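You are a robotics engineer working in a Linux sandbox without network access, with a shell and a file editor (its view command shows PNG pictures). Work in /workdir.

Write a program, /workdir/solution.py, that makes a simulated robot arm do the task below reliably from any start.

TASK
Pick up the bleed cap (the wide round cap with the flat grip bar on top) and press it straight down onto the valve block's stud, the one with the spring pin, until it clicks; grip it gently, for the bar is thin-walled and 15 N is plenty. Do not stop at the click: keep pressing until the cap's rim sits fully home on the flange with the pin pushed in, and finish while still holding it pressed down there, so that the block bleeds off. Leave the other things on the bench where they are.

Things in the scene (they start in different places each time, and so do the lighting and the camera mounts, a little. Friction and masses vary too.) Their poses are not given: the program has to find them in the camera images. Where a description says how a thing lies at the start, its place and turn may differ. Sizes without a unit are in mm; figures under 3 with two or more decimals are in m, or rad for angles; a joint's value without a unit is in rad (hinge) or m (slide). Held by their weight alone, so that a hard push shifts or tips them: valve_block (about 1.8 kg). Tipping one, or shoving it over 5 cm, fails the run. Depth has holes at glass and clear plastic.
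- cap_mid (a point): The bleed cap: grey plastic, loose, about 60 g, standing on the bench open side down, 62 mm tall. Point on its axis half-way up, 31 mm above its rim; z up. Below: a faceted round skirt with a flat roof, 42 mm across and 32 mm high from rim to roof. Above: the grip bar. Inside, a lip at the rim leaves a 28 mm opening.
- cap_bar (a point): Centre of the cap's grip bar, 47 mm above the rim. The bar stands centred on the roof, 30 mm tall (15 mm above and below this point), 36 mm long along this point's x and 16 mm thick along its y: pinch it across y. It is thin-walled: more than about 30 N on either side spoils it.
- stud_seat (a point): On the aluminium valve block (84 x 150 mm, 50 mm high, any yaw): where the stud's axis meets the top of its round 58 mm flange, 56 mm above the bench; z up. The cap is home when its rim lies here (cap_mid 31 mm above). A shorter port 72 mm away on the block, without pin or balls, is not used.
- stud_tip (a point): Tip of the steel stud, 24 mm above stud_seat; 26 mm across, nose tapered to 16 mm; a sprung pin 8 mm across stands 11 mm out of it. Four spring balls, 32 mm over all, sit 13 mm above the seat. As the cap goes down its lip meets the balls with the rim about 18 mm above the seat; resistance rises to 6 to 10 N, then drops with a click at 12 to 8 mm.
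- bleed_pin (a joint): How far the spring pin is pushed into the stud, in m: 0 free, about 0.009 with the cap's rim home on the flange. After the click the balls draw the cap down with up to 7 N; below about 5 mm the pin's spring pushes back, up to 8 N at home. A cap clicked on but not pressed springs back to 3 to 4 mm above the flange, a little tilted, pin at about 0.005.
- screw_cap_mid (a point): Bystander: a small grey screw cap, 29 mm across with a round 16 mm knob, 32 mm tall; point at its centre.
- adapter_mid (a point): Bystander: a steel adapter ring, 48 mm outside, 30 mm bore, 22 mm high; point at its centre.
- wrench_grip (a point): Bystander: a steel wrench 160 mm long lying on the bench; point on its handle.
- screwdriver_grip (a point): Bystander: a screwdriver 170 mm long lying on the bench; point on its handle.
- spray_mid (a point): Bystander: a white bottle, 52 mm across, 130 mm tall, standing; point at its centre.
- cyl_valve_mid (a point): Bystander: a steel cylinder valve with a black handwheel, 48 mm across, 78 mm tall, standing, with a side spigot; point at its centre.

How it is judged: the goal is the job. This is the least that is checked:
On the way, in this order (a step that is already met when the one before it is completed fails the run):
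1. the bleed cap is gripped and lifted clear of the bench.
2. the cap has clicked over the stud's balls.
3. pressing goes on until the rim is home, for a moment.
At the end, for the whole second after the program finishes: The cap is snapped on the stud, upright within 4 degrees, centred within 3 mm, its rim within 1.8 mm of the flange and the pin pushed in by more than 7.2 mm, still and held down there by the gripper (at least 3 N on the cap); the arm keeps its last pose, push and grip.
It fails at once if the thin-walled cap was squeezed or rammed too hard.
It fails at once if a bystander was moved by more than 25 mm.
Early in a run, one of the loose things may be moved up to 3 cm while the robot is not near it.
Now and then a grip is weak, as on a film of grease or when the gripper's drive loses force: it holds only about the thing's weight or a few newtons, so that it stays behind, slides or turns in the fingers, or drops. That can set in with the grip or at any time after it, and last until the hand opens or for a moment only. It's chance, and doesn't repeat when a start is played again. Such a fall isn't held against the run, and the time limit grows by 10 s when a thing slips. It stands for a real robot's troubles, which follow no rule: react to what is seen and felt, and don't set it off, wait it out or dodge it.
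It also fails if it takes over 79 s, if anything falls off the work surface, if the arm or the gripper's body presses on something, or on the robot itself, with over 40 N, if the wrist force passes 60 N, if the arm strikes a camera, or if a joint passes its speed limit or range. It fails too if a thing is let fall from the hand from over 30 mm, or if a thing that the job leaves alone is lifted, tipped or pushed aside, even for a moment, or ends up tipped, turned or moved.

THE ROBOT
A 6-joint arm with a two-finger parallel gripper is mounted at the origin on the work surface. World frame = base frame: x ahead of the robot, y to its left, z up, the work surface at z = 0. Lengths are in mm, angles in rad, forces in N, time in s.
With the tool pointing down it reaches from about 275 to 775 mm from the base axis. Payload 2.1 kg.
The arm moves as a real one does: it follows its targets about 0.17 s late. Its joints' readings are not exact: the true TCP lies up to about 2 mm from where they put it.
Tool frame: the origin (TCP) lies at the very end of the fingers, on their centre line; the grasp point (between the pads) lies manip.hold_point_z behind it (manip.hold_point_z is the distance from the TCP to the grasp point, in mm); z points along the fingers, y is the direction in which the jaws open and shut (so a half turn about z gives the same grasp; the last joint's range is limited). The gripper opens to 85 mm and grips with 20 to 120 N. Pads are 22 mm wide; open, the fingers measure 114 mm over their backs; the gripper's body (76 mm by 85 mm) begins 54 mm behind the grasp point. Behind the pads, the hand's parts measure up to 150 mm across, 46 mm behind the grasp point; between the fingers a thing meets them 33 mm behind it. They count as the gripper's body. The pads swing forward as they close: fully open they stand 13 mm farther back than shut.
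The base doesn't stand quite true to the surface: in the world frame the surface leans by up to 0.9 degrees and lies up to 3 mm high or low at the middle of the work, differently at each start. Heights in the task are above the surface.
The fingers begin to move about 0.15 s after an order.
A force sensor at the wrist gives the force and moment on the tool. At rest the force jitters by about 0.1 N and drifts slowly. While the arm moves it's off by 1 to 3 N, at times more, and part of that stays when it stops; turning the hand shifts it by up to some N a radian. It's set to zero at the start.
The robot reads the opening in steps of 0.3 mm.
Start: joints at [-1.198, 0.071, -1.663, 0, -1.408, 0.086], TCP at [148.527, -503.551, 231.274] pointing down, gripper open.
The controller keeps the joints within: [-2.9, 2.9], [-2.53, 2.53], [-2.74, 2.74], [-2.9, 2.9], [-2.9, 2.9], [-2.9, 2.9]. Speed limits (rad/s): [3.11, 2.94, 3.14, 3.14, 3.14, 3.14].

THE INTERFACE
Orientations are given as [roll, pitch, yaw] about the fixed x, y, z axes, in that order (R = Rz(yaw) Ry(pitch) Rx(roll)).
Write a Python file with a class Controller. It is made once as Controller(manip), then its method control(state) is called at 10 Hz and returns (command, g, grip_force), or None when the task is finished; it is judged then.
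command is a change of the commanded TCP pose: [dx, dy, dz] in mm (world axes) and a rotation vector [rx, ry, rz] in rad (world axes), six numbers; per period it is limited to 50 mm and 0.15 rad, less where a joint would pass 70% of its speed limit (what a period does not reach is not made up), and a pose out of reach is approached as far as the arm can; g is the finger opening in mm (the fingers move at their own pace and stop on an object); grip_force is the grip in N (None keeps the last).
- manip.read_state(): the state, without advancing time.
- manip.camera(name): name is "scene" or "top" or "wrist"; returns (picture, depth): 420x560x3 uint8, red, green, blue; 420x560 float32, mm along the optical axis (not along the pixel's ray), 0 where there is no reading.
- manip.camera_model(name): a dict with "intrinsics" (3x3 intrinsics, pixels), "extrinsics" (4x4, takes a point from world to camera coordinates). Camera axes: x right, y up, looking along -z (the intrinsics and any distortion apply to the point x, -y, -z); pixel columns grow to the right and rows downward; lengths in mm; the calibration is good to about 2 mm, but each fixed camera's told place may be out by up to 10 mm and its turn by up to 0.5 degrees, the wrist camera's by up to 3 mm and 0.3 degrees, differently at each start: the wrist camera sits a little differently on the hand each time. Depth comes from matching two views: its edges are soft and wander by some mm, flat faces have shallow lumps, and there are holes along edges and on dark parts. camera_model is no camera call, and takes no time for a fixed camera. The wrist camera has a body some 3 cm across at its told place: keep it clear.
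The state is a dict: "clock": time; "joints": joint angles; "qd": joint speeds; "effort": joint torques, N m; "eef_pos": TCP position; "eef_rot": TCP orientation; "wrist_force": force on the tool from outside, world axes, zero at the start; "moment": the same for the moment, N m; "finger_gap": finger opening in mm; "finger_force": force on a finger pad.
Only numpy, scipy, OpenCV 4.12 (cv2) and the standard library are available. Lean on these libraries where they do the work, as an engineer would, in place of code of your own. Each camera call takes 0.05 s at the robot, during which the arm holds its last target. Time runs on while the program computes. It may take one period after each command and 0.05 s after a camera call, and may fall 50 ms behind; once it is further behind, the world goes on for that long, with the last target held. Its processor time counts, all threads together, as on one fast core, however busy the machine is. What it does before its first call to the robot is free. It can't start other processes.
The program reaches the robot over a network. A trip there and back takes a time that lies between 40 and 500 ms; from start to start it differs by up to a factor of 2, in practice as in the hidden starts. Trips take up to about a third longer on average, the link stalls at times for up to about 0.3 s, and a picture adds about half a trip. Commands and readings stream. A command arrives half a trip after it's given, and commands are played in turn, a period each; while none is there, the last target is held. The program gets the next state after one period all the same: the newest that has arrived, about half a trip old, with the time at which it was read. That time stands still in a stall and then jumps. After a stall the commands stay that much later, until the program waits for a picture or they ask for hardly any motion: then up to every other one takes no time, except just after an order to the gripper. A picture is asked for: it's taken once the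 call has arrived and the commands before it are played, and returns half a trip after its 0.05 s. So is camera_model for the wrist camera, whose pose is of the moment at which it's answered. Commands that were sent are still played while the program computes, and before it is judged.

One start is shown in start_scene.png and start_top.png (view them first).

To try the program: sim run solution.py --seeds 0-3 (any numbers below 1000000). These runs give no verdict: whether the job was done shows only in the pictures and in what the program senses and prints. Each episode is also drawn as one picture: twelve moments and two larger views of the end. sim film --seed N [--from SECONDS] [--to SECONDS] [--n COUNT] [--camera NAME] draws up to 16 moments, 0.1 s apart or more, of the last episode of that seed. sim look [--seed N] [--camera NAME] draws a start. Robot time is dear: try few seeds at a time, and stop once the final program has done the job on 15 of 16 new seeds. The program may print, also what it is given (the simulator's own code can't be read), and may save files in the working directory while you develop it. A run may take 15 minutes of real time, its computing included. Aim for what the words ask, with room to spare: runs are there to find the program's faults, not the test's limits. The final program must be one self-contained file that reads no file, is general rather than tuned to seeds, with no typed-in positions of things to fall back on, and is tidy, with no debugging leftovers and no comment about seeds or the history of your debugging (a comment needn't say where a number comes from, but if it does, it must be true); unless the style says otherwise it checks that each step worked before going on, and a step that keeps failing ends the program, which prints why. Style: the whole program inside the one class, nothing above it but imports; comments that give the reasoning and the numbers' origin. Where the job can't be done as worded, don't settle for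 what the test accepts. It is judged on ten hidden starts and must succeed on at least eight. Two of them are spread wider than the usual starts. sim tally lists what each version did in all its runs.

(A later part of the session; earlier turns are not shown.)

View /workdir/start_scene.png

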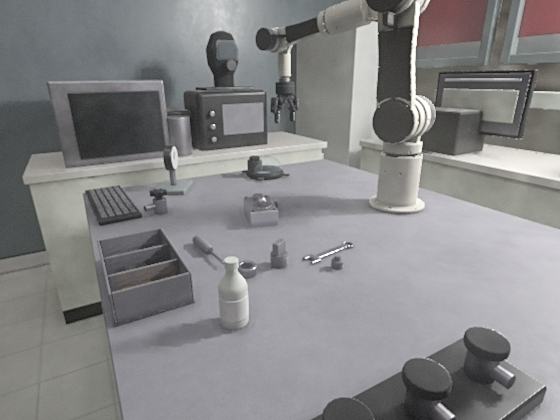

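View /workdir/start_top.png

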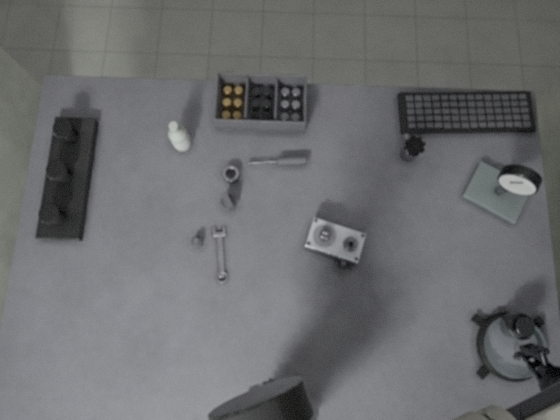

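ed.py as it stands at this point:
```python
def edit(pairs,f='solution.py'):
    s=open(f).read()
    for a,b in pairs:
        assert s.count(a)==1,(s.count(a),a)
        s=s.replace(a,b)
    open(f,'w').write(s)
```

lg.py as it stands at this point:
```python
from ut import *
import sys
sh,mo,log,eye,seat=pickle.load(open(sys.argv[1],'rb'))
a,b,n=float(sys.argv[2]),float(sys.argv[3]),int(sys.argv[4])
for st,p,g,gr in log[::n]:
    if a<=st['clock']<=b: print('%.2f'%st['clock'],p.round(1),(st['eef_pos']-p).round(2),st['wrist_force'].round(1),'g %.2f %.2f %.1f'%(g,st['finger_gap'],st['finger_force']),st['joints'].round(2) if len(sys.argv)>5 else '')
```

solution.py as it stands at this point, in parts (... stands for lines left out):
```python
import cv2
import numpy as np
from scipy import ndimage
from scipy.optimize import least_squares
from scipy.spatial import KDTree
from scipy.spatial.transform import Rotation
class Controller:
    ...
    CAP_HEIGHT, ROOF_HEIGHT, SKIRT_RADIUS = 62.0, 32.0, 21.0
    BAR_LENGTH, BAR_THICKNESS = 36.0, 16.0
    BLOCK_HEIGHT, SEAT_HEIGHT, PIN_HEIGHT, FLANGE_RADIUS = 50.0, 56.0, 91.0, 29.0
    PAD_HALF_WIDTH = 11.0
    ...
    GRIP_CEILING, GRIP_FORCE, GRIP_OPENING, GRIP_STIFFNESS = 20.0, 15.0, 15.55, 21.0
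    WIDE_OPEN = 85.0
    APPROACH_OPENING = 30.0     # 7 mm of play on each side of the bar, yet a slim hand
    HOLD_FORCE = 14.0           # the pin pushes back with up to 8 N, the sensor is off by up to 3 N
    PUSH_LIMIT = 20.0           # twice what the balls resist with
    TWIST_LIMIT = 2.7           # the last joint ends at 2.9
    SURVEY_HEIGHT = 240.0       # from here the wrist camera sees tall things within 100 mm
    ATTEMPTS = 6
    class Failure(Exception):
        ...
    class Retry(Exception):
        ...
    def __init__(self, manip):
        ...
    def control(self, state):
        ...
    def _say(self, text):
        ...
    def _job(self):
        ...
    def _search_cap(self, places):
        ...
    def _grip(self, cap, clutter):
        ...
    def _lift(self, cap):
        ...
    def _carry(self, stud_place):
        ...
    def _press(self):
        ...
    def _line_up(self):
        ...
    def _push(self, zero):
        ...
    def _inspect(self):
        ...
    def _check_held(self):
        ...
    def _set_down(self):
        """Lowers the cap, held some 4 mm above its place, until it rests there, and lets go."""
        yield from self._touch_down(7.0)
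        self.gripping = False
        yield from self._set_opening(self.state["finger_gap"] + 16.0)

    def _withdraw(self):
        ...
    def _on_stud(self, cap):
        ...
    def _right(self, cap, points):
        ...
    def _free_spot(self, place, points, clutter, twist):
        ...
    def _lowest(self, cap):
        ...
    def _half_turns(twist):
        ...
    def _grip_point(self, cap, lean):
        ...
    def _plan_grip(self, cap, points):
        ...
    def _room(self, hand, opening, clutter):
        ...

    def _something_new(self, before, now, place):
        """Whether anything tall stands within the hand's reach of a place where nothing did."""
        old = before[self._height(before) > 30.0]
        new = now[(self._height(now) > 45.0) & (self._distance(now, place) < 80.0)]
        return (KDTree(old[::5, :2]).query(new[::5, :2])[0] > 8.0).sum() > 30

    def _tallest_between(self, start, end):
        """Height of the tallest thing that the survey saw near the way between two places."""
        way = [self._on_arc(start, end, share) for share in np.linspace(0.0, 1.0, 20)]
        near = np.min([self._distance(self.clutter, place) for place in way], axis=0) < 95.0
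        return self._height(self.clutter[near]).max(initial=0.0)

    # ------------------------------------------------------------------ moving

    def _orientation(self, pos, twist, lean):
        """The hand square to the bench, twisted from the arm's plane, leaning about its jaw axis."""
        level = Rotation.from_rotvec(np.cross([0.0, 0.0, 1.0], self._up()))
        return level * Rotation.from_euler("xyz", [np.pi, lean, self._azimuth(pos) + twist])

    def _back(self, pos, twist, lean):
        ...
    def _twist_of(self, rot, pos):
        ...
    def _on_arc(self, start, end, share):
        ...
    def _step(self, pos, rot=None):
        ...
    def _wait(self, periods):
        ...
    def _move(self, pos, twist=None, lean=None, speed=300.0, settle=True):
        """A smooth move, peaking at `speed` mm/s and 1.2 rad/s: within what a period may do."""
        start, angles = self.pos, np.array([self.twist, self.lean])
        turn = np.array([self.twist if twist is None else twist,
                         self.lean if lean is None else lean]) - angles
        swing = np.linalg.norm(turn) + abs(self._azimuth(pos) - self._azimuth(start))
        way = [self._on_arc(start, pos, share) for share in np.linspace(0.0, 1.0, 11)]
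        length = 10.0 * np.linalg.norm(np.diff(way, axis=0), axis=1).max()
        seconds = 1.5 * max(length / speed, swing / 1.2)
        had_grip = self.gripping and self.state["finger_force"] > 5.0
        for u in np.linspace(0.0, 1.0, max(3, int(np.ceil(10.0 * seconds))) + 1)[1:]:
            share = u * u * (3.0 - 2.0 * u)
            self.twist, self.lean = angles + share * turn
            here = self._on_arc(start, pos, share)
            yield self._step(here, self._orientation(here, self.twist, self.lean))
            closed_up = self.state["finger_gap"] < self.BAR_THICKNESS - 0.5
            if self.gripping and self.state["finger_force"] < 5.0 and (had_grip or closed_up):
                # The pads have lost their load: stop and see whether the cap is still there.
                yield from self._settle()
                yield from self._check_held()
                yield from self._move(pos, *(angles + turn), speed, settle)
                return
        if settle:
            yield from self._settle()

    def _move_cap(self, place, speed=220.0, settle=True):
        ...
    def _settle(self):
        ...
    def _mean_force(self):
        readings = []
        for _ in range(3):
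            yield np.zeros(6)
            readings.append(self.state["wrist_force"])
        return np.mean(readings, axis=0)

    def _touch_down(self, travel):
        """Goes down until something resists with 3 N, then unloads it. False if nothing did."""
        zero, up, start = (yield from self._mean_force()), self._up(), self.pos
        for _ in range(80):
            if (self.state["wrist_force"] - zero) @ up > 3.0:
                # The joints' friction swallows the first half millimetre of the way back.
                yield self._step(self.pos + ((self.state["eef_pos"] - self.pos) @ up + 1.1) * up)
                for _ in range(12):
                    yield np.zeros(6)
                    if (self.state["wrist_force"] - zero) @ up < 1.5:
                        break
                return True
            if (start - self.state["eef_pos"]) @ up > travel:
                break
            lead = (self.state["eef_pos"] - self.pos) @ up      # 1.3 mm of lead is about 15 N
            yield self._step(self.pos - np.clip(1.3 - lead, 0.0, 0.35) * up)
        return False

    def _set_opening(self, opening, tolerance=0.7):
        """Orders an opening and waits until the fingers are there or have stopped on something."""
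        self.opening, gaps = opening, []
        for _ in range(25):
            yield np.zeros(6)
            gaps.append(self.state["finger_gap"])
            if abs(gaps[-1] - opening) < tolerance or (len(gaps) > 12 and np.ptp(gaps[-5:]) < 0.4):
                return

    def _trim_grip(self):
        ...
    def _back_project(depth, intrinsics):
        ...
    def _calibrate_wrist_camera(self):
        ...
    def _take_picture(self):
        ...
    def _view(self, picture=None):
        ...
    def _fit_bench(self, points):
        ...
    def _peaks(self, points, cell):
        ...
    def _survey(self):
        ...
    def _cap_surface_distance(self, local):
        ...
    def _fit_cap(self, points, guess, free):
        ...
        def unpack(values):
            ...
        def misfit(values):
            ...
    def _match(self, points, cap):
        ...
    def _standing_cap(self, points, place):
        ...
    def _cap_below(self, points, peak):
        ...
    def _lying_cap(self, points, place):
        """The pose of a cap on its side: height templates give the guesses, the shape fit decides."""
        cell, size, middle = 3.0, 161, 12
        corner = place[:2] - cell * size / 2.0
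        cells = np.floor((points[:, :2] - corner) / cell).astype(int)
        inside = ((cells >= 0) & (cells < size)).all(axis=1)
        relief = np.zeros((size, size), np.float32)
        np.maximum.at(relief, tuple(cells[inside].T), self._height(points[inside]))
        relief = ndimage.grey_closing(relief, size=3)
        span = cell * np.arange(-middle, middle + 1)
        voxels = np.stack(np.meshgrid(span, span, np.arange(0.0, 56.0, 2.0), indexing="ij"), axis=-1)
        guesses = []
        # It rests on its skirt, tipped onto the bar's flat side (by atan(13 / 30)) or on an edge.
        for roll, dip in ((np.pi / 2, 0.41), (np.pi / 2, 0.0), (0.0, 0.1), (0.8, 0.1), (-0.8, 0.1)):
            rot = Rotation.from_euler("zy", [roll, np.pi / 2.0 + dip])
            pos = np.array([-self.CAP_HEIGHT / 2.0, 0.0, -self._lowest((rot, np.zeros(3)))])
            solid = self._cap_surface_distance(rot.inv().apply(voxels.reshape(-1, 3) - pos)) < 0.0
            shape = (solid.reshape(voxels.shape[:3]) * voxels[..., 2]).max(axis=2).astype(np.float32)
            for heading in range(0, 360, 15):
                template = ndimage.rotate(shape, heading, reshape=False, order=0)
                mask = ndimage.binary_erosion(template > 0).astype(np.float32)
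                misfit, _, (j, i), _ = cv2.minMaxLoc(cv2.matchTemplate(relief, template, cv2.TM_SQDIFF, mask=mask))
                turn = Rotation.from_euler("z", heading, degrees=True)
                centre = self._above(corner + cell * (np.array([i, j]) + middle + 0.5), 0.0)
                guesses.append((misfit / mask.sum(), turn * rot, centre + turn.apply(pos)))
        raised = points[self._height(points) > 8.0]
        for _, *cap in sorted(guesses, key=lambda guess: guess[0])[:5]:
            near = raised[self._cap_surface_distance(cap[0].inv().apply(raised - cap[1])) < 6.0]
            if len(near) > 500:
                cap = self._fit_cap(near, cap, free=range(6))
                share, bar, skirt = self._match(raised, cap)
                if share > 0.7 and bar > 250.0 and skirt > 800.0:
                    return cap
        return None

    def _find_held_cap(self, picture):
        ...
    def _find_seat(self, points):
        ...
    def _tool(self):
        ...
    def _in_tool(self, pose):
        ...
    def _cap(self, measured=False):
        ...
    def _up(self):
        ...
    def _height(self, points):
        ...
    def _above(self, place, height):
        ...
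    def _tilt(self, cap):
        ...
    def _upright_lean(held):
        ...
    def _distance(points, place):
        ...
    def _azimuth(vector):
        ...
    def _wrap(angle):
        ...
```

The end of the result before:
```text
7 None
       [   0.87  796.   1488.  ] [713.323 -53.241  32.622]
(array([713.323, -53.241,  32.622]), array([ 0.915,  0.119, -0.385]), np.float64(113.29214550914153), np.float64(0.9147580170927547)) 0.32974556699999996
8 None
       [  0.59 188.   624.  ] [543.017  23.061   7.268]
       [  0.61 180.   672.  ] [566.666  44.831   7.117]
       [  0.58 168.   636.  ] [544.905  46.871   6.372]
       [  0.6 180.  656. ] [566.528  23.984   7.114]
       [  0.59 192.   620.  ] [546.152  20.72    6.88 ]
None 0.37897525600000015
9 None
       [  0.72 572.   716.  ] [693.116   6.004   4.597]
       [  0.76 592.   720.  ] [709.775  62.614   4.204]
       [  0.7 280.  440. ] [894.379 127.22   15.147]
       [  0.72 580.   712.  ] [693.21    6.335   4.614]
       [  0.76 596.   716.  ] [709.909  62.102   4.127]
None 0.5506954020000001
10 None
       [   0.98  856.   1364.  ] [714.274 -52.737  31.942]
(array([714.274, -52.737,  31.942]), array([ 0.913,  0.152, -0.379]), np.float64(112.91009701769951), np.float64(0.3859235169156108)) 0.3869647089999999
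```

```bash
cd /workdir; python3 - <<'E'
from ed import edit
edit([("""                if share > 0.7 and bar > 250.0 and skirt > 800.0:
""","""                sunk = self._above(cap[1], 0.0)[2] - self._lowest(cap)      # as it must to fit a thinner thing
                if share > 0.75 and bar > 250.0 and skirt > 950.0 and sunk < 4.0:
""")])
E
cat > mk.sh <<'E'
(cat solution.py harness.txt; echo "AT,DUR,GAP=$1,$2,$3"; cat inject.txt) > inj.py
E
sh mk.sh 32 6 16.8;  sim run inj.py --seeds 102,103,105,2
```

```text
seed 102: ran (67.03 s, 0.46 s of it while the program computed)
  peaks (forces smoothed over 0.04 s; joint_speed as a share of its limit): {'wrist_N': 13.52, 'joint_speed': 0.35}
  printed:
      4.7 s  cap at [569 235  -3], 0 deg off upright
     11.3 s  gripped with 12.2 N
      inject at 14.6917 [525.  46. 138.]
     16.3 s  trying again: the cap has dropped out of the hand
     18.2 s  cap at [437 -19  27], 113 deg off upright
     39.7 s  trying again: the cap was lying on its side
     43.4 s  cap at [578 -47  -5], 0 deg off upright
     50.3 s  gripped with 12.2 N
     54.1 s  seat at [ 437.6 -106.9   50.5]
     65.6 s  rim -0.0 mm above the flange, 0.3 mm off centre, 0.1 deg off upright, pressed with 13.5 N
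     65.6 s  the cap is home and held down
    /workdir/data/r_214944686.pkl pad force min/med/max 0.0 14.7 16.8 held [-1.1  0.5 35.2]
seed 103: stopped at 79.00 s: out of time (79.0 s, 1.07 s of it while the program computed)
  peaks (forces smoothed over 0.04 s; joint_speed as a share of its limit): {'wrist_N': 15.55, 'joint_speed': 0.36}
  printed:
      4.0 s  cap at [451  53  -3], 0 deg off upright
     12.0 s  gripped with 12.2 N
      inject at 15.3917 [ 465. -102.  135.]
     17.3 s  trying again: the cap has dropped out of the hand
     21.4 s  cap at [ 393 -116   20], 96 deg off upright
     34.0 s  trying again: the cap was lying on its side
     36.3 s  cap at [ 299 -289   20], 96 deg off upright
     51.5 s  trying again: the cap was lying on its side
     55.4 s  cap at [ 294 -293   -5], 0 deg off upright
     66.1 s  gripped with 12.2 N
     69.8 s  seat at [ 468.3 -238.5   52.4]
seed 105: ran (76.23 s, 1.16 s of it while the program computed)
  peaks (forces smoothed over 0.04 s; joint_speed as a share of its limit): {'wrist_N': 16.22, 'joint_speed': 0.37}
  printed:
      4.7 s  cap at [495 303   3], 0 deg off upright
     11.1 s  gripped with 12.2 N
      inject at 14.5167 [553. 153. 140.]
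     16.0 s  trying again: the cap has dropped out of the hand
     19.3 s  cap at [487   3  35], 113 deg off upright
     32.9 s  trying again: the cap was lying on its side
     35.1 s  cap at [433 -59  35], 113 deg off upright
     46.7 s  trying again: the cap was lying on its side
     50.3 s  cap at [431 -53   4], 0 deg off upright
     58.2 s  gripped with 12.2 N
     62.5 s  seat at [592.8 -74.1  58.4]
     74.8 s  rim -0.1 mm above the flange, 0.1 mm off centre, 0.2 deg off upright, pressed with 15.5 N
     74.8 s  the cap is home and held down
    /workdir/data/r_214958807.pkl pad force min/med/max 0.0 14.7 17.1 held [-1.  -0.  32.3]
seed 2: ran (22.51 s, 0.68 s of it while the program computed)
  peaks (forces smoothed over 0.04 s; joint_speed as a share of its limit): {'wrist_N': 7.56, 'joint_speed': 0.41}
  printed:
      5.2 s  cap at [647 272   1], 0 deg off upright
     11.9 s  gripped with 12.2 N
      inject at 15.2167 [638. 163. 192.]
     17.0 s  trying again: the cap has dropped out of the hand
     20.8 s  cap at [736 218  32], 113 deg off upright
     20.8 s  giving up: the cap has fallen where the hand cannot get at it
    /workdir/data/r_214905024.pkl pad force min/med/max 0.0 14.7 14.8 held [-1.4 -0.4 33.3]
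seed 2 drawn, picture: /workdir/pics/film_28_2.png
seed 102 drawn, picture: /workdir/pics/film_28_102.png
seed 103 drawn, picture: /workdir/pics/film_28_103.png
seed 105 drawn, picture: /workdir/pics/film_28_105.png
4 run
```

View /workdir/pics/film_28_105.png

View /workdir/pics/film_28_2.png

```bash
cd /workdir; python3 lg.py data/r_214944686.pkl 18 44 5 j; sim film --seed 102 --from 20 --to 41 --n 16
```

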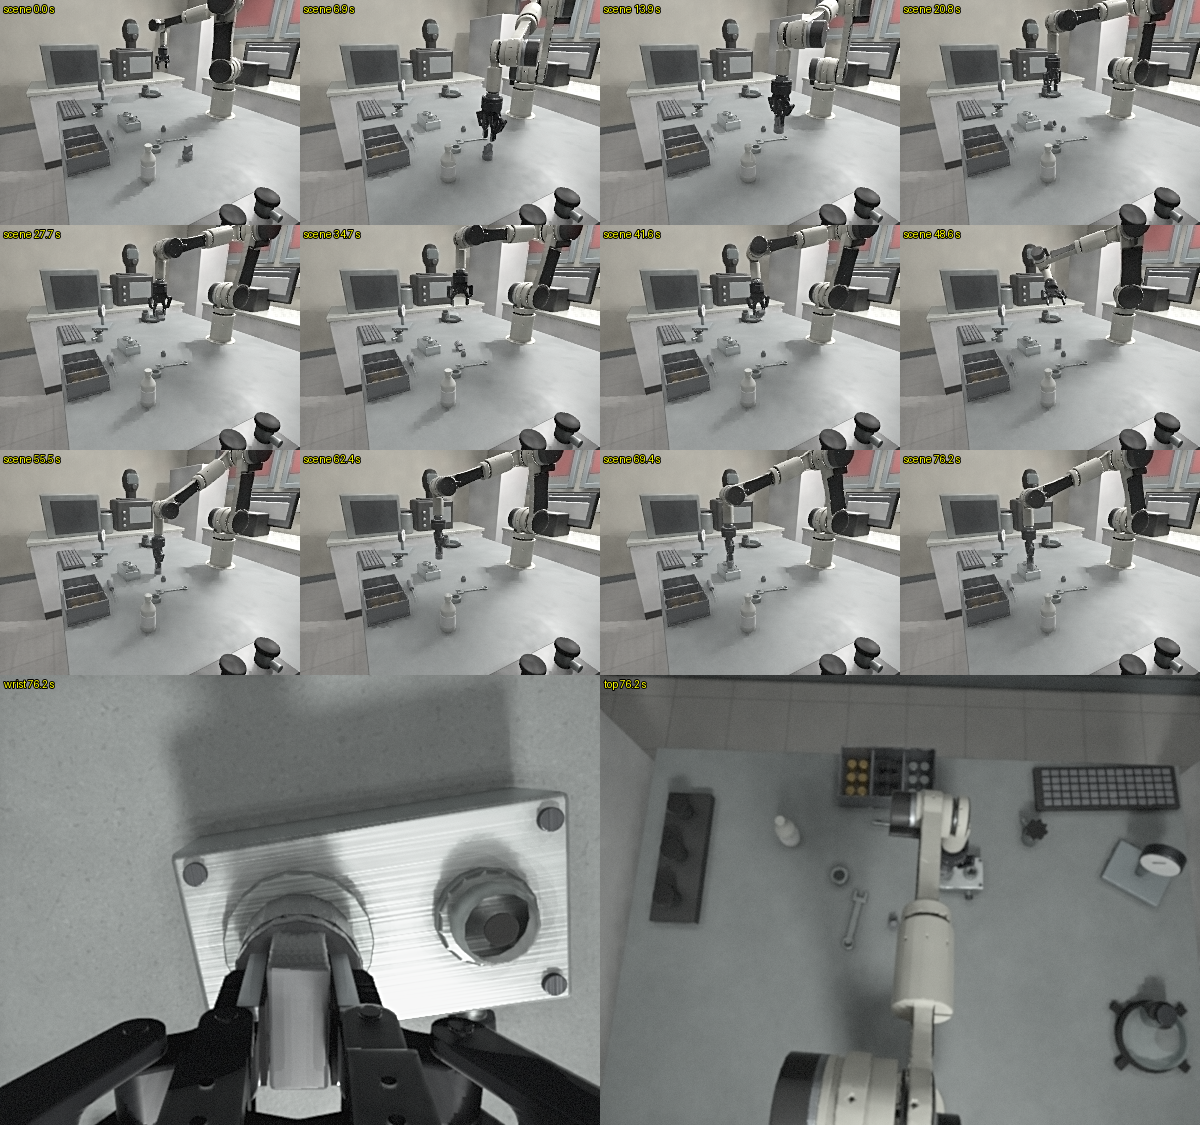

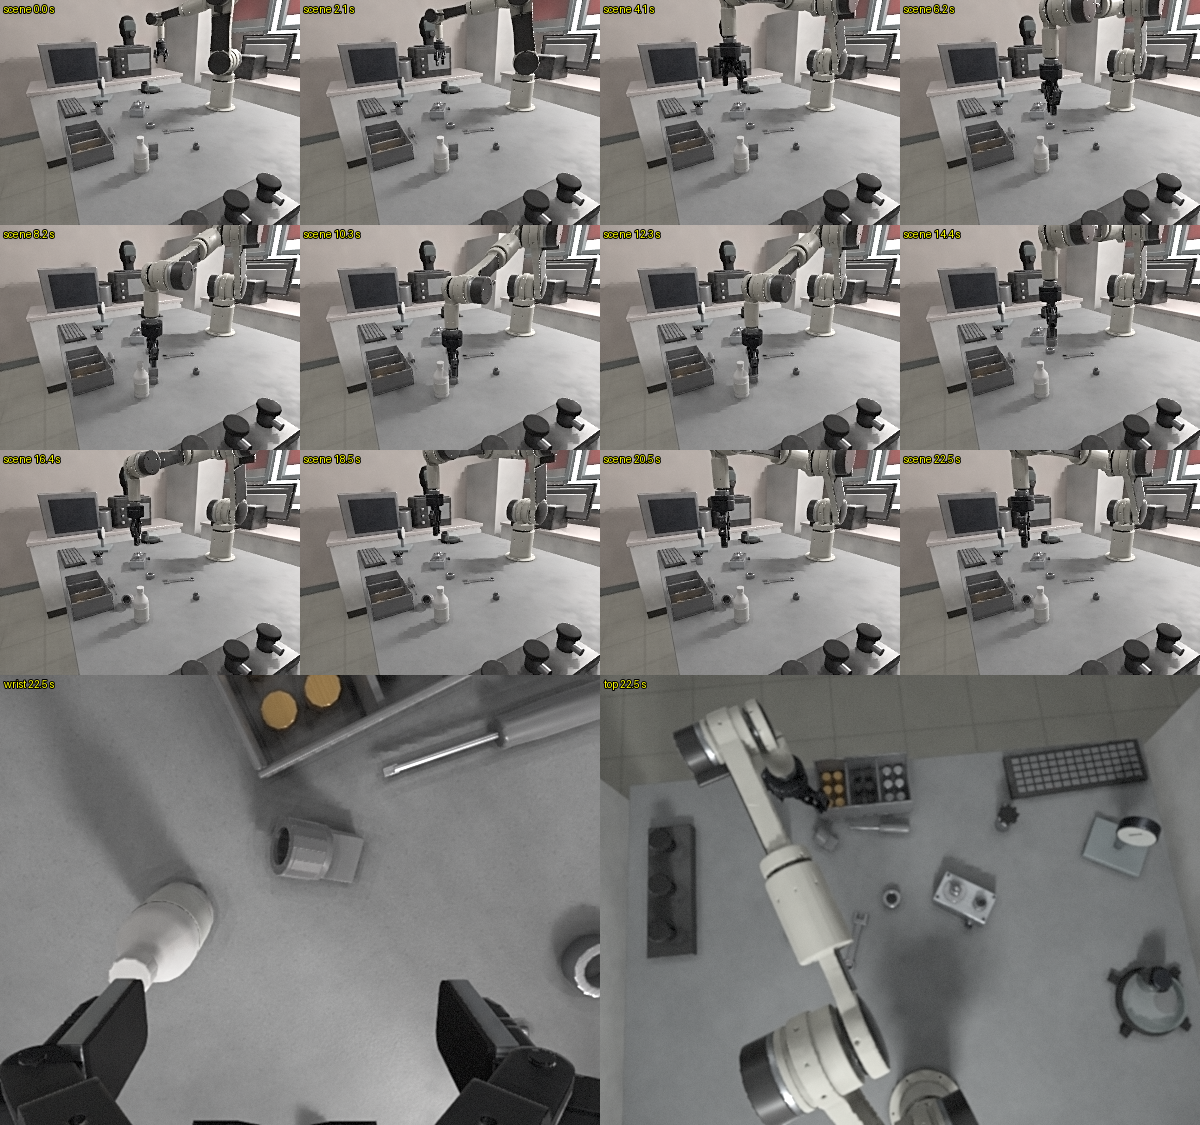

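```text
18.74 [480.2 -31.6 235.2] [ 0.29 -0.36  0.42] [-0.4  0.1 -0.1] g 56.00 85.09 0.0 [ 0.02 -0.05 -1.78  0.01 -1.42  1.64]
19.24 [477.  -28.3 232.7] [ 2.74 -2.59  2.54] [ 0.  -0.  -0.1] g 56.00 55.95 0.0 [ 0.02 -0.05 -1.78  0.02 -1.42  1.58]
19.74 [470.8 -22.3 228. ] [ 4.6  -4.62  4.14] [0.1 0.6 0.2] g 56.00 55.95 0.0 [-0.01 -0.05 -1.78  0.07 -1.43  1.3 ]
20.23 [462.4 -14.6 221.8] [ 6.28 -6.14  5.39] [ 0.7 -0.5 -0.2] g 56.00 55.95 0.0 [-0.03  0.   -1.74  0.12 -1.49  0.89]
20.74 [452.5  -6.  214.6] [ 7.15 -6.76  5.68] [-0.1  0.3 -0.5] g 56.00 55.95 0.0 [-0.01  0.11 -1.65  0.11 -1.61  0.41]
21.24 [442.1   2.6 207.1] [ 7.47 -6.65  5.41] [ 0.3 -2.1  0.1] g 56.00 55.95 0.0 [ 0.1   0.2  -1.6  -0.01 -1.7  -0.05]
21.74 [432.   10.4 199.9] [ 7.16 -5.91  4.85] [ 0.1  0.4 -1.3] g 56.00 55.95 0.0 [ 0.26  0.21 -1.66 -0.2  -1.71 -0.45]
22.24 [423.1  16.9 193.6] [ 6.04 -4.81  4.4 ] [ 0.9  0.2 -0.8] g 56.00 55.95 0.0 [ 0.43  0.11 -1.84 -0.41 -1.61 -0.75]
22.74 [416.3  21.6 189. ] [ 4.57 -3.67  3.61] [ 0.6 -0.   0.3] g 56.00 55.95 0.0 [ 0.58 -0.06 -2.08 -0.59 -1.48 -0.96]
23.24 [412.7  24.  186.5] [ 2.17 -1.96  2.07] [-0.   0.5 -0.1] g 56.00 55.95 0.0 [ 0.68 -0.24 -2.28 -0.73 -1.36 -1.09]
23.74 [412.4  24.2 134.6] [ 0.15 -0.12 51.91] [-0.1  0.5 -0.3] g 56.00 55.95 0.0 [ 0.71 -0.33 -2.38 -0.79 -1.3  -1.15]
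24.24 [413.3  22.8  53.1] [-0.19  1.98 47.18] [0.4 0.8 0.8] g 56.00 55.95 0.0 [ 0.71 -0.16 -2.45 -0.87 -1.14 -0.97]
24.74 [430.1  -5.9  18.5] [-12.52  23.16  28.31] [0.8 0.5 0.7] g 56.00 55.95 0.0 [ 0.67 -0.01 -2.45 -0.94 -1.03 -0.84]
25.24 [433.2 -11.8  11.8] [-1.42  1.18  1.99] [ 0.3  0.5 -0.7] g 56.00 55.95 0.0 [ 0.58  0.12 -2.41 -1.   -0.96 -0.77]
25.74 [433.2 -11.8  11.8] [0.1  0.21 0.41] [ 0.2  0.1 -0.4] g 40.00 52.60 0.0 [ 0.57  0.13 -2.41 -1.01 -0.96 -0.76]
26.24 [433.2 -11.8  33.7] [  0.13   0.04 -21.65] [0.  0.5 1.5] g 40.00 41.54 23.0 [ 0.57  0.13 -2.41 -1.01 -0.96 -0.76]
26.73 [433.2 -11.8 163.8] [   0.18   -0.88 -100.15] [-0.1  0.1 -3.3] g 40.00 41.54 22.9 [ 0.58 -0.02 -2.41 -0.93 -1.05 -0.9 ]
27.24 [439.5 -12.6 185.7] [-5.33  0.92 -6.04] [-0.5  0.9  0.5] g 40.00 41.54 22.9 [ 0.59 -0.27 -2.35 -0.82 -1.25 -1.15]
27.74 [471.1 -16.8 185.5] [-26.22   3.25  -0.49] [-1.  -0.1 -0.3] g 40.00 41.54 22.8 [ 0.49 -0.24 -2.24 -0.65 -1.24 -1.31]
28.24 [515.3 -23.4 185.3] [-34.97   4.77  -0.68] [-1.7  1.2  0.9] g 40.00 41.54 22.8 [ 0.17 -0.07 -1.93 -0.18 -1.27 -1.67]
28.74 [556.3 -30.4 185. ] [-30.76   4.98  -1.37] [ 0.3 -1.4 -0.2] g 40.00 41.54 22.8 [-0.18  0.22 -1.6   0.35 -1.46 -1.96]
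29.24 [578.3 -34.4 184.9] [-14.71   2.02  -1.61] [ 0.2 -0.1 -1.4] g 40.00 41.54 22.9 [-0.4   0.47 -1.42  0.74 -1.63 -2.07]
29.74 [579.  -34.6 140.6] [-0.35 -0.31 42.35] [-0.1  0.2 -0.5] g 40.00 41.54 22.9 [-0.46  0.57 -1.38  0.9  -1.68 -2.1 ]
30.24 [579.  -34.6  40.8] [ 0.3   0.13 73.33] [-0.3 -1.2 -0.6] g 40.00 41.54 22.9 [-0.46  0.68 -1.39  0.9  -1.61 -2.19]
30.74 [579.  -34.6  14.2] [-0.93  0.45 10.38] [ 1.4  0.7 -1.5] g 40.00 41.54 22.9 [-0.46  0.83 -1.36  0.89 -1.53 -2.29]
31.24 [579.  -34.6  14.2] [ 0.26 -0.13  1.52] [-1.7 -0.5  6.8] g 40.00 41.54 23.3 [-0.46  0.85 -1.36  0.9  -1.53 -2.3 ]
31.74 [579.  -34.6  14.2] [ 0.28 -0.12  1.52] [-1.4 -0.4  6.5] g 40.00 41.54 23.3 [-0.46  0.85 -1.36  0.9  -1.53 -2.3 ]
32.24 [579.  -34.6  14.2] [ 0.28 -0.12  1.53] [-1.4 -0.6  6.7] g 40.00 41.54 23.3 [-0.46  0.85 -1.36  0.9  -1.53 -2.3 ]
32.74 [579.  -34.6  14.2] [ 0.28 -0.12  1.53] [-1.5 -0.4  6.4] g 40.00 41.54 23.3 [-0.46  0.85 -1.36  0.9  -1.53 -2.3 ]
33.24 [579.  -34.6  14.2] [ 0.28 -0.12  1.53] [-1.3 -0.5  6.5] g 40.00 41.54 23.3 [-0.46  0.85 -1.36  0.9  -1.53 -2.3 ]
33.74 [579.  -34.6  14.2] [ 0.28 -0.12  1.53] [-1.2 -0.6  6.5] g 40.00 41.54 23.3 [-0.46  0.85 -1.36  0.9  -1.53 -2.3 ]
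34.24 [579.  -34.6  14.2] [ 0.28 -0.11  1.53] [-1.4 -0.4  6.5] g 40.00 41.54 23.3 [-0.46  0.85 -1.36  0.9  -1.53 -2.3 ]
34.74 [579.  -34.6  14.2] [ 0.28 -0.12  1.54] [-1.3 -0.6  6.4] g 40.00 41.54 23.3 [-0.46  0.85 -1.36  0.9  -1.53 -2.3 ]
35.24 [579.  -34.6  14.2] [ 0.27 -0.11  1.53] [-1.3 -0.5  6.3] g 40.00 41.54 23.3 [-0.46  0.85 -1.36  0.9  -1.53 -2.3 ]
35.73 [579.  -34.6  14.2] [ 0.28 -0.12  1.53] [-1.4 -0.7  6.5] g 40.00 41.54 23.3 [-0.46  0.85 -1.36  0.9  -1.53 -2.3 ]
36.24 [579.  -34.6  14.2] [ 0.28 -0.13  1.53] [-1.4 -0.6  6.4] g 40.00 41.54 23.3 [-0.46  0.85 -1.36  0.9  -1.53 -2.3 ]
36.73 [579.  -34.6  14.2] [ 0.28 -0.12  1.53] [-1.6 -0.7  6.5] g 40.00 41.54 23.3 [-0.46  0.85 -1.36  0.9  -1.53 -2.3 ]
37.23 [579.  -34.6  14.2] [ 0.28 -0.11  1.53] [-1.5 -0.4  6.7] g 40.00 41.54 23.3 [-0.46  0.85 -1.36  0.9  -1.53 -2.3 ]
37.74 [579.  -34.6  14.2] [ 0.27 -0.11  1.53] [-1.2 -0.5  6.5] g 40.00 41.54 23.3 [-0.46  0.85 -1.36  0.9  -1.53 -2.3 ]
38.24 [579.  -34.6  14.2] [ 0.28 -0.12  1.53] [-1.6 -0.7  6.6] g 40.00 41.54 23.3 [-0.46  0.85 -1.36  0.9  -1.53 -2.3 ]
38.74 [579.  -34.6  14.2] [ 0.28 -0.11  1.53] [-1.3 -0.6  6.6] g 40.00 41.54 23.3 [-0.46  0.85 -1.36  0.9  -1.53 -2.3 ]
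39.24 [579.  -34.6  14.2] [ 0.28 -0.12  1.53] [-1.4 -0.5  6.5] g 40.00 41.54 23.3 [-0.46  0.85 -1.36  0.9  -1.53 -2.3 ]
39.74 [579.  -34.6  14.2] [ 0.58 -0.32  0.58] [ 0.1 -0.1  0. ] g 57.54 57.29 0.0 [-0.46  0.85 -1.36  0.89 -1.52 -2.3 ]
40.24 [576.9 -72.7  58.5] [  1.69  27.56 -38.25] [-0.6 -0.8 -0.9] g 57.54 57.62 0.0 [-0.48  0.84 -1.36  0.89 -1.53 -2.29]
40.74 [576.9 -72.7 192.1] [  -0.15   -0.03 -112.83] [-1.  -1.5  0.5] g 57.54 57.62 0.0 [-0.53  0.74 -1.38  0.89 -1.58 -2.23]
41.24 [577.  -70.5 234.5] [ -0.12  -2.   -24.82] [-1.  -0.   1.5] g 85.00 57.62 0.0 [-0.53  0.54 -1.36  0.9  -1.71 -2.07]
41.73 [578.2 -53.6 234.7] [ -1.4  -15.44  -1.7 ] [-0.  -0.5 -1. ] g 85.00 85.09 0.0 [-0.48  0.47 -1.36  0.82 -1.69 -1.99]
42.24 [579.  -36.7 234.9] [ -1.45 -13.08  -0.75] [ 1.2 -1.1  1.4] g 85.00 85.09 0.0 [-0.24  0.29 -1.42  0.41 -1.51 -1.77]
42.74 [579.  -34.6 234.9] [-0.29  0.8   0.17] [-0.5 -0.7 -1.4] g 85.00 85.09 0.0 [-0.    0.23 -1.47  0.04 -1.44 -1.52]
43.52 [579.  -34.9 233. ] [0.01 0.2  2.11] [ 0.2  0.1 -0.2] g 30.00 85.09 0.0 [ 0.01  0.23 -1.48  0.01 -1.44 -1.5 ]
picture: /workdir/pics/part_0_102.png
```

```bash
cd /workdir; python3 - <<'E'
from ed import edit
s=open('solution.py').read()
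def between(s,a,b,new):
    i=s.index(a);j=s.index(b,i);return s[:i]+new+s[j:]
s=between(s,"    def _touch_down(","    def _set_opening(",'''    def _touch_down(self, travel):
        """Goes down until something resists, then takes the load off it. False if nothing did."""
        zero, up, start = (yield from self._mean_force()), self._up(), self.pos
        depths = []
        for _ in range(80):
            depths.append((start - self.state["eef_pos"]) @ up)
            lead = (self.state["eef_pos"] - self.pos) @ up      # 1.3 mm of lead is about 15 N
            # Standing still counts too: contact may have begun before the force was zeroed.
            stalled = len(depths) > 15 and np.ptp(depths[-10:]) < 0.1
            if stalled or (self.state["wrist_force"] - zero) @ up > 3.0:
                # The joints' friction swallows the first half millimetre of the way back.
                yield self._step(self.pos + (lead + 1.1) * up)
                for _ in range(12):
                    yield np.zeros(6)
                    if (self.state["wrist_force"] - zero) @ up < 1.5:
                        break
                return True
            if depths[-1] > travel:
                break
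            yield self._step(self.pos - np.clip(1.3 - lead, 0.0, 0.35) * up)
        return False

''')
s=between(s,"    def _tallest_between(","    # ------------------------------------------------------------------ moving",'''    def _tallest_between(self, start, end):
        """Height of the tallest thing that the cap draws near on the way between two places."""
        way = [self._on_arc(start, end, share) for share in np.linspace(0.0, 1.0, 20)]
        distances = np.array([self._distance(self.clutter, place) for place in way])
        # 95 mm: the cap's radius, the top camera's error, a thing's move since, and a margin.
        near = distances.min(axis=0) < np.minimum(95.0, distances[0] - 2.0)
        return self._height(self.clutter[near]).max(initial=0.0)

''')
open('solution.py','w').write(s)
edit([("sag + 4.0","sag + 6.0"),("held some 4 mm above","held a few mm above"),("self._touch_down(7.0)","self._touch_down(9.0)"),
("swing / 1.2","swing / 1.4"),("and 1.2 rad/s","and 1.4 rad/s"),
])
E
echo stay-behind; sh mk.sh 1 12 16.8;  sim run inj.py --seeds 100 | grep -v drawn
echo momentary; sh mk.sh 26 1 16.25;  sim run inj.py --seeds 0,3 | grep -v drawn
echo over-stud; sh mk.sh 56 6 16.8;  sim run inj.py --seeds 100,102 | grep -v drawn
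echo weak-press; sh mk.sh 90 999 16.1;  sim run inj.py --seeds 102 | grep -v drawn
```

```text
stay-behind
seed 100: ran (44.83 s, 0.1 s of it while the program computed)
  peaks (forces smoothed over 0.04 s; joint_speed as a share of its limit): {'wrist_N': 14.94, 'joint_speed': 0.39}
  printed:
      3.7 s  cap at [524 106  -1], 0 deg off upright
     11.3 s  gripped with 12.2 N
      inject at 11.2583 [524. 105.  32.]
     17.6 s  trying again: the cap slid 14 mm and turned 0 deg
     19.6 s  cap at [524 105  -1], 0 deg off upright
     26.0 s  gripped with 12.2 N
     30.6 s  seat at [465.9 -47.   55.7]
     43.4 s  rim -0.0 mm above the flange, 0.1 mm off centre, 0.1 deg off upright, pressed with 15.2 N
     43.4 s  the cap is home and held down
    /workdir/data/r_215040323.pkl pad force min/med/max 0.0 14.9 19.5 held [-1.5  0.4 32.6]
1 run
momentary
seed 0: ran (20.57 s, 0.68 s of it while the program computed)
  peaks (forces smoothed over 0.04 s; joint_speed as a share of its limit): {'wrist_N': 9.46, 'joint_speed': 0.4}
  printed:
      4.1 s  cap at [599 132   5], 0 deg off upright
     11.3 s  gripped with 12.2 N
      inject at 13.975 [616.  47. 141.]
     15.5 s  trying again: the cap has dropped out of the hand
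     18.8 s  cap at [683 -57  35], 113 deg off upright
     18.8 s  giving up: the cap has fallen where the hand cannot get at it
    /workdir/data/r_215060909.pkl pad force min/med/max 0.0 14.7 14.8 held [-1.1 -0.2 31.6]
seed 3: ran (74.2 s, 1.06 s of it while the program computed)
  peaks (forces smoothed over 0.04 s; joint_speed as a share of its limit): {'wrist_N': 13.63, 'joint_speed': 0.43}
  printed:
      4.4 s  cap at [550 225   1], 0 deg off upright
     11.6 s  gripped with 12.2 N
      inject at 14.3583 [541. 154. 137.]
     16.1 s  trying again: the cap has dropped out of the hand
     19.4 s  cap at [573  19  32], 113 deg off upright
     30.9 s  trying again: the cap was lying on its side
     33.1 s  cap at [588   7  32], 113 deg off upright
     46.0 s  trying again: the cap was lying on its side
     49.5 s  cap at [588  14   1], 0 deg off upright
     57.1 s  gripped with 12.2 N
     61.0 s  seat at [ 454.1 -107.3   54. ]
     72.8 s  rim -0.3 mm above the flange, 0.1 mm off centre, 0.1 deg off upright, pressed with 13.9 N
     72.8 s  the cap is home and held down
    /workdir/data/r_215111903.pkl pad force min/med/max 0.0 14.7 16.9 held [-0.9  0.1 31. ]
2 run
over-stud
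seed 100: ran (27.21 s, 0.1 s of it while the program computed)
  peaks (forces smoothed over 0.04 s; joint_speed as a share of its limit): {'wrist_N': 23.12, 'joint_speed': 0.39}
  printed:
      3.7 s  cap at [524 106  -1], 0 deg off upright
     11.3 s  gripped with 12.2 N
     15.7 s  seat at [465.9 -47.1  55.7]
      inject at 17.7583 [467. -49. 116.]
     25.8 s  rim 0.1 mm above the flange, 0.4 mm off centre, 0.6 deg off upright, pressed with 21.3 N
     25.8 s  the cap is home and held down
    /workdir/data/r_215140776.pkl pad force min/med/max 0.0 14.7 21.1 held [-2.2  0.2 40.6]
seed 102: ran (26.9 s, 0.1 s of it while the program computed)
  peaks (forces smoothed over 0.04 s; joint_speed as a share of its limit): {'wrist_N': 14.51, 'joint_speed': 0.41}
  printed:
      4.7 s  cap at [569 235  -3], 0 deg off upright
     11.1 s  gripped with 12.2 N
     16.0 s  seat at [ 437.5 -106.4   50.5]
      inject at 17.175 [ 438. -108.  115.]
     25.5 s  rim -0.0 mm above the flange, 0.5 mm off centre, 0.2 deg off upright, pressed with 13.5 N
     25.5 s  the cap is home and held down
    /workdir/data/r_215138435.pkl pad force min/med/max 0.0 15.6 21.2 held [-1.8  0.4 44.8]
2 run
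weak-press
seed 102: ran (29.72 s)
  peaks (forces smoothed over 0.04 s; joint_speed as a share of its limit): {'wrist_N': 14.0, 'joint_speed': 0.41}
  printed:
      4.7 s  cap at [569 235  -3], 0 deg off upright
     11.1 s  gripped with 12.2 N
     16.0 s  seat at [ 437.5 -106.4   50.5]
      inject at 20.75 [ 438. -109.  103.]
     28.4 s  rim -0.1 mm above the flange, 0.0 mm off centre, 0.1 deg off upright, pressed with 13.9 N
     28.4 s  the cap is home and held down
    /workdir/data/r_215168244.pkl pad force min/med/max 0.6 14.7 15.6 held [-1.6  0.4 34.4]
1 run
```

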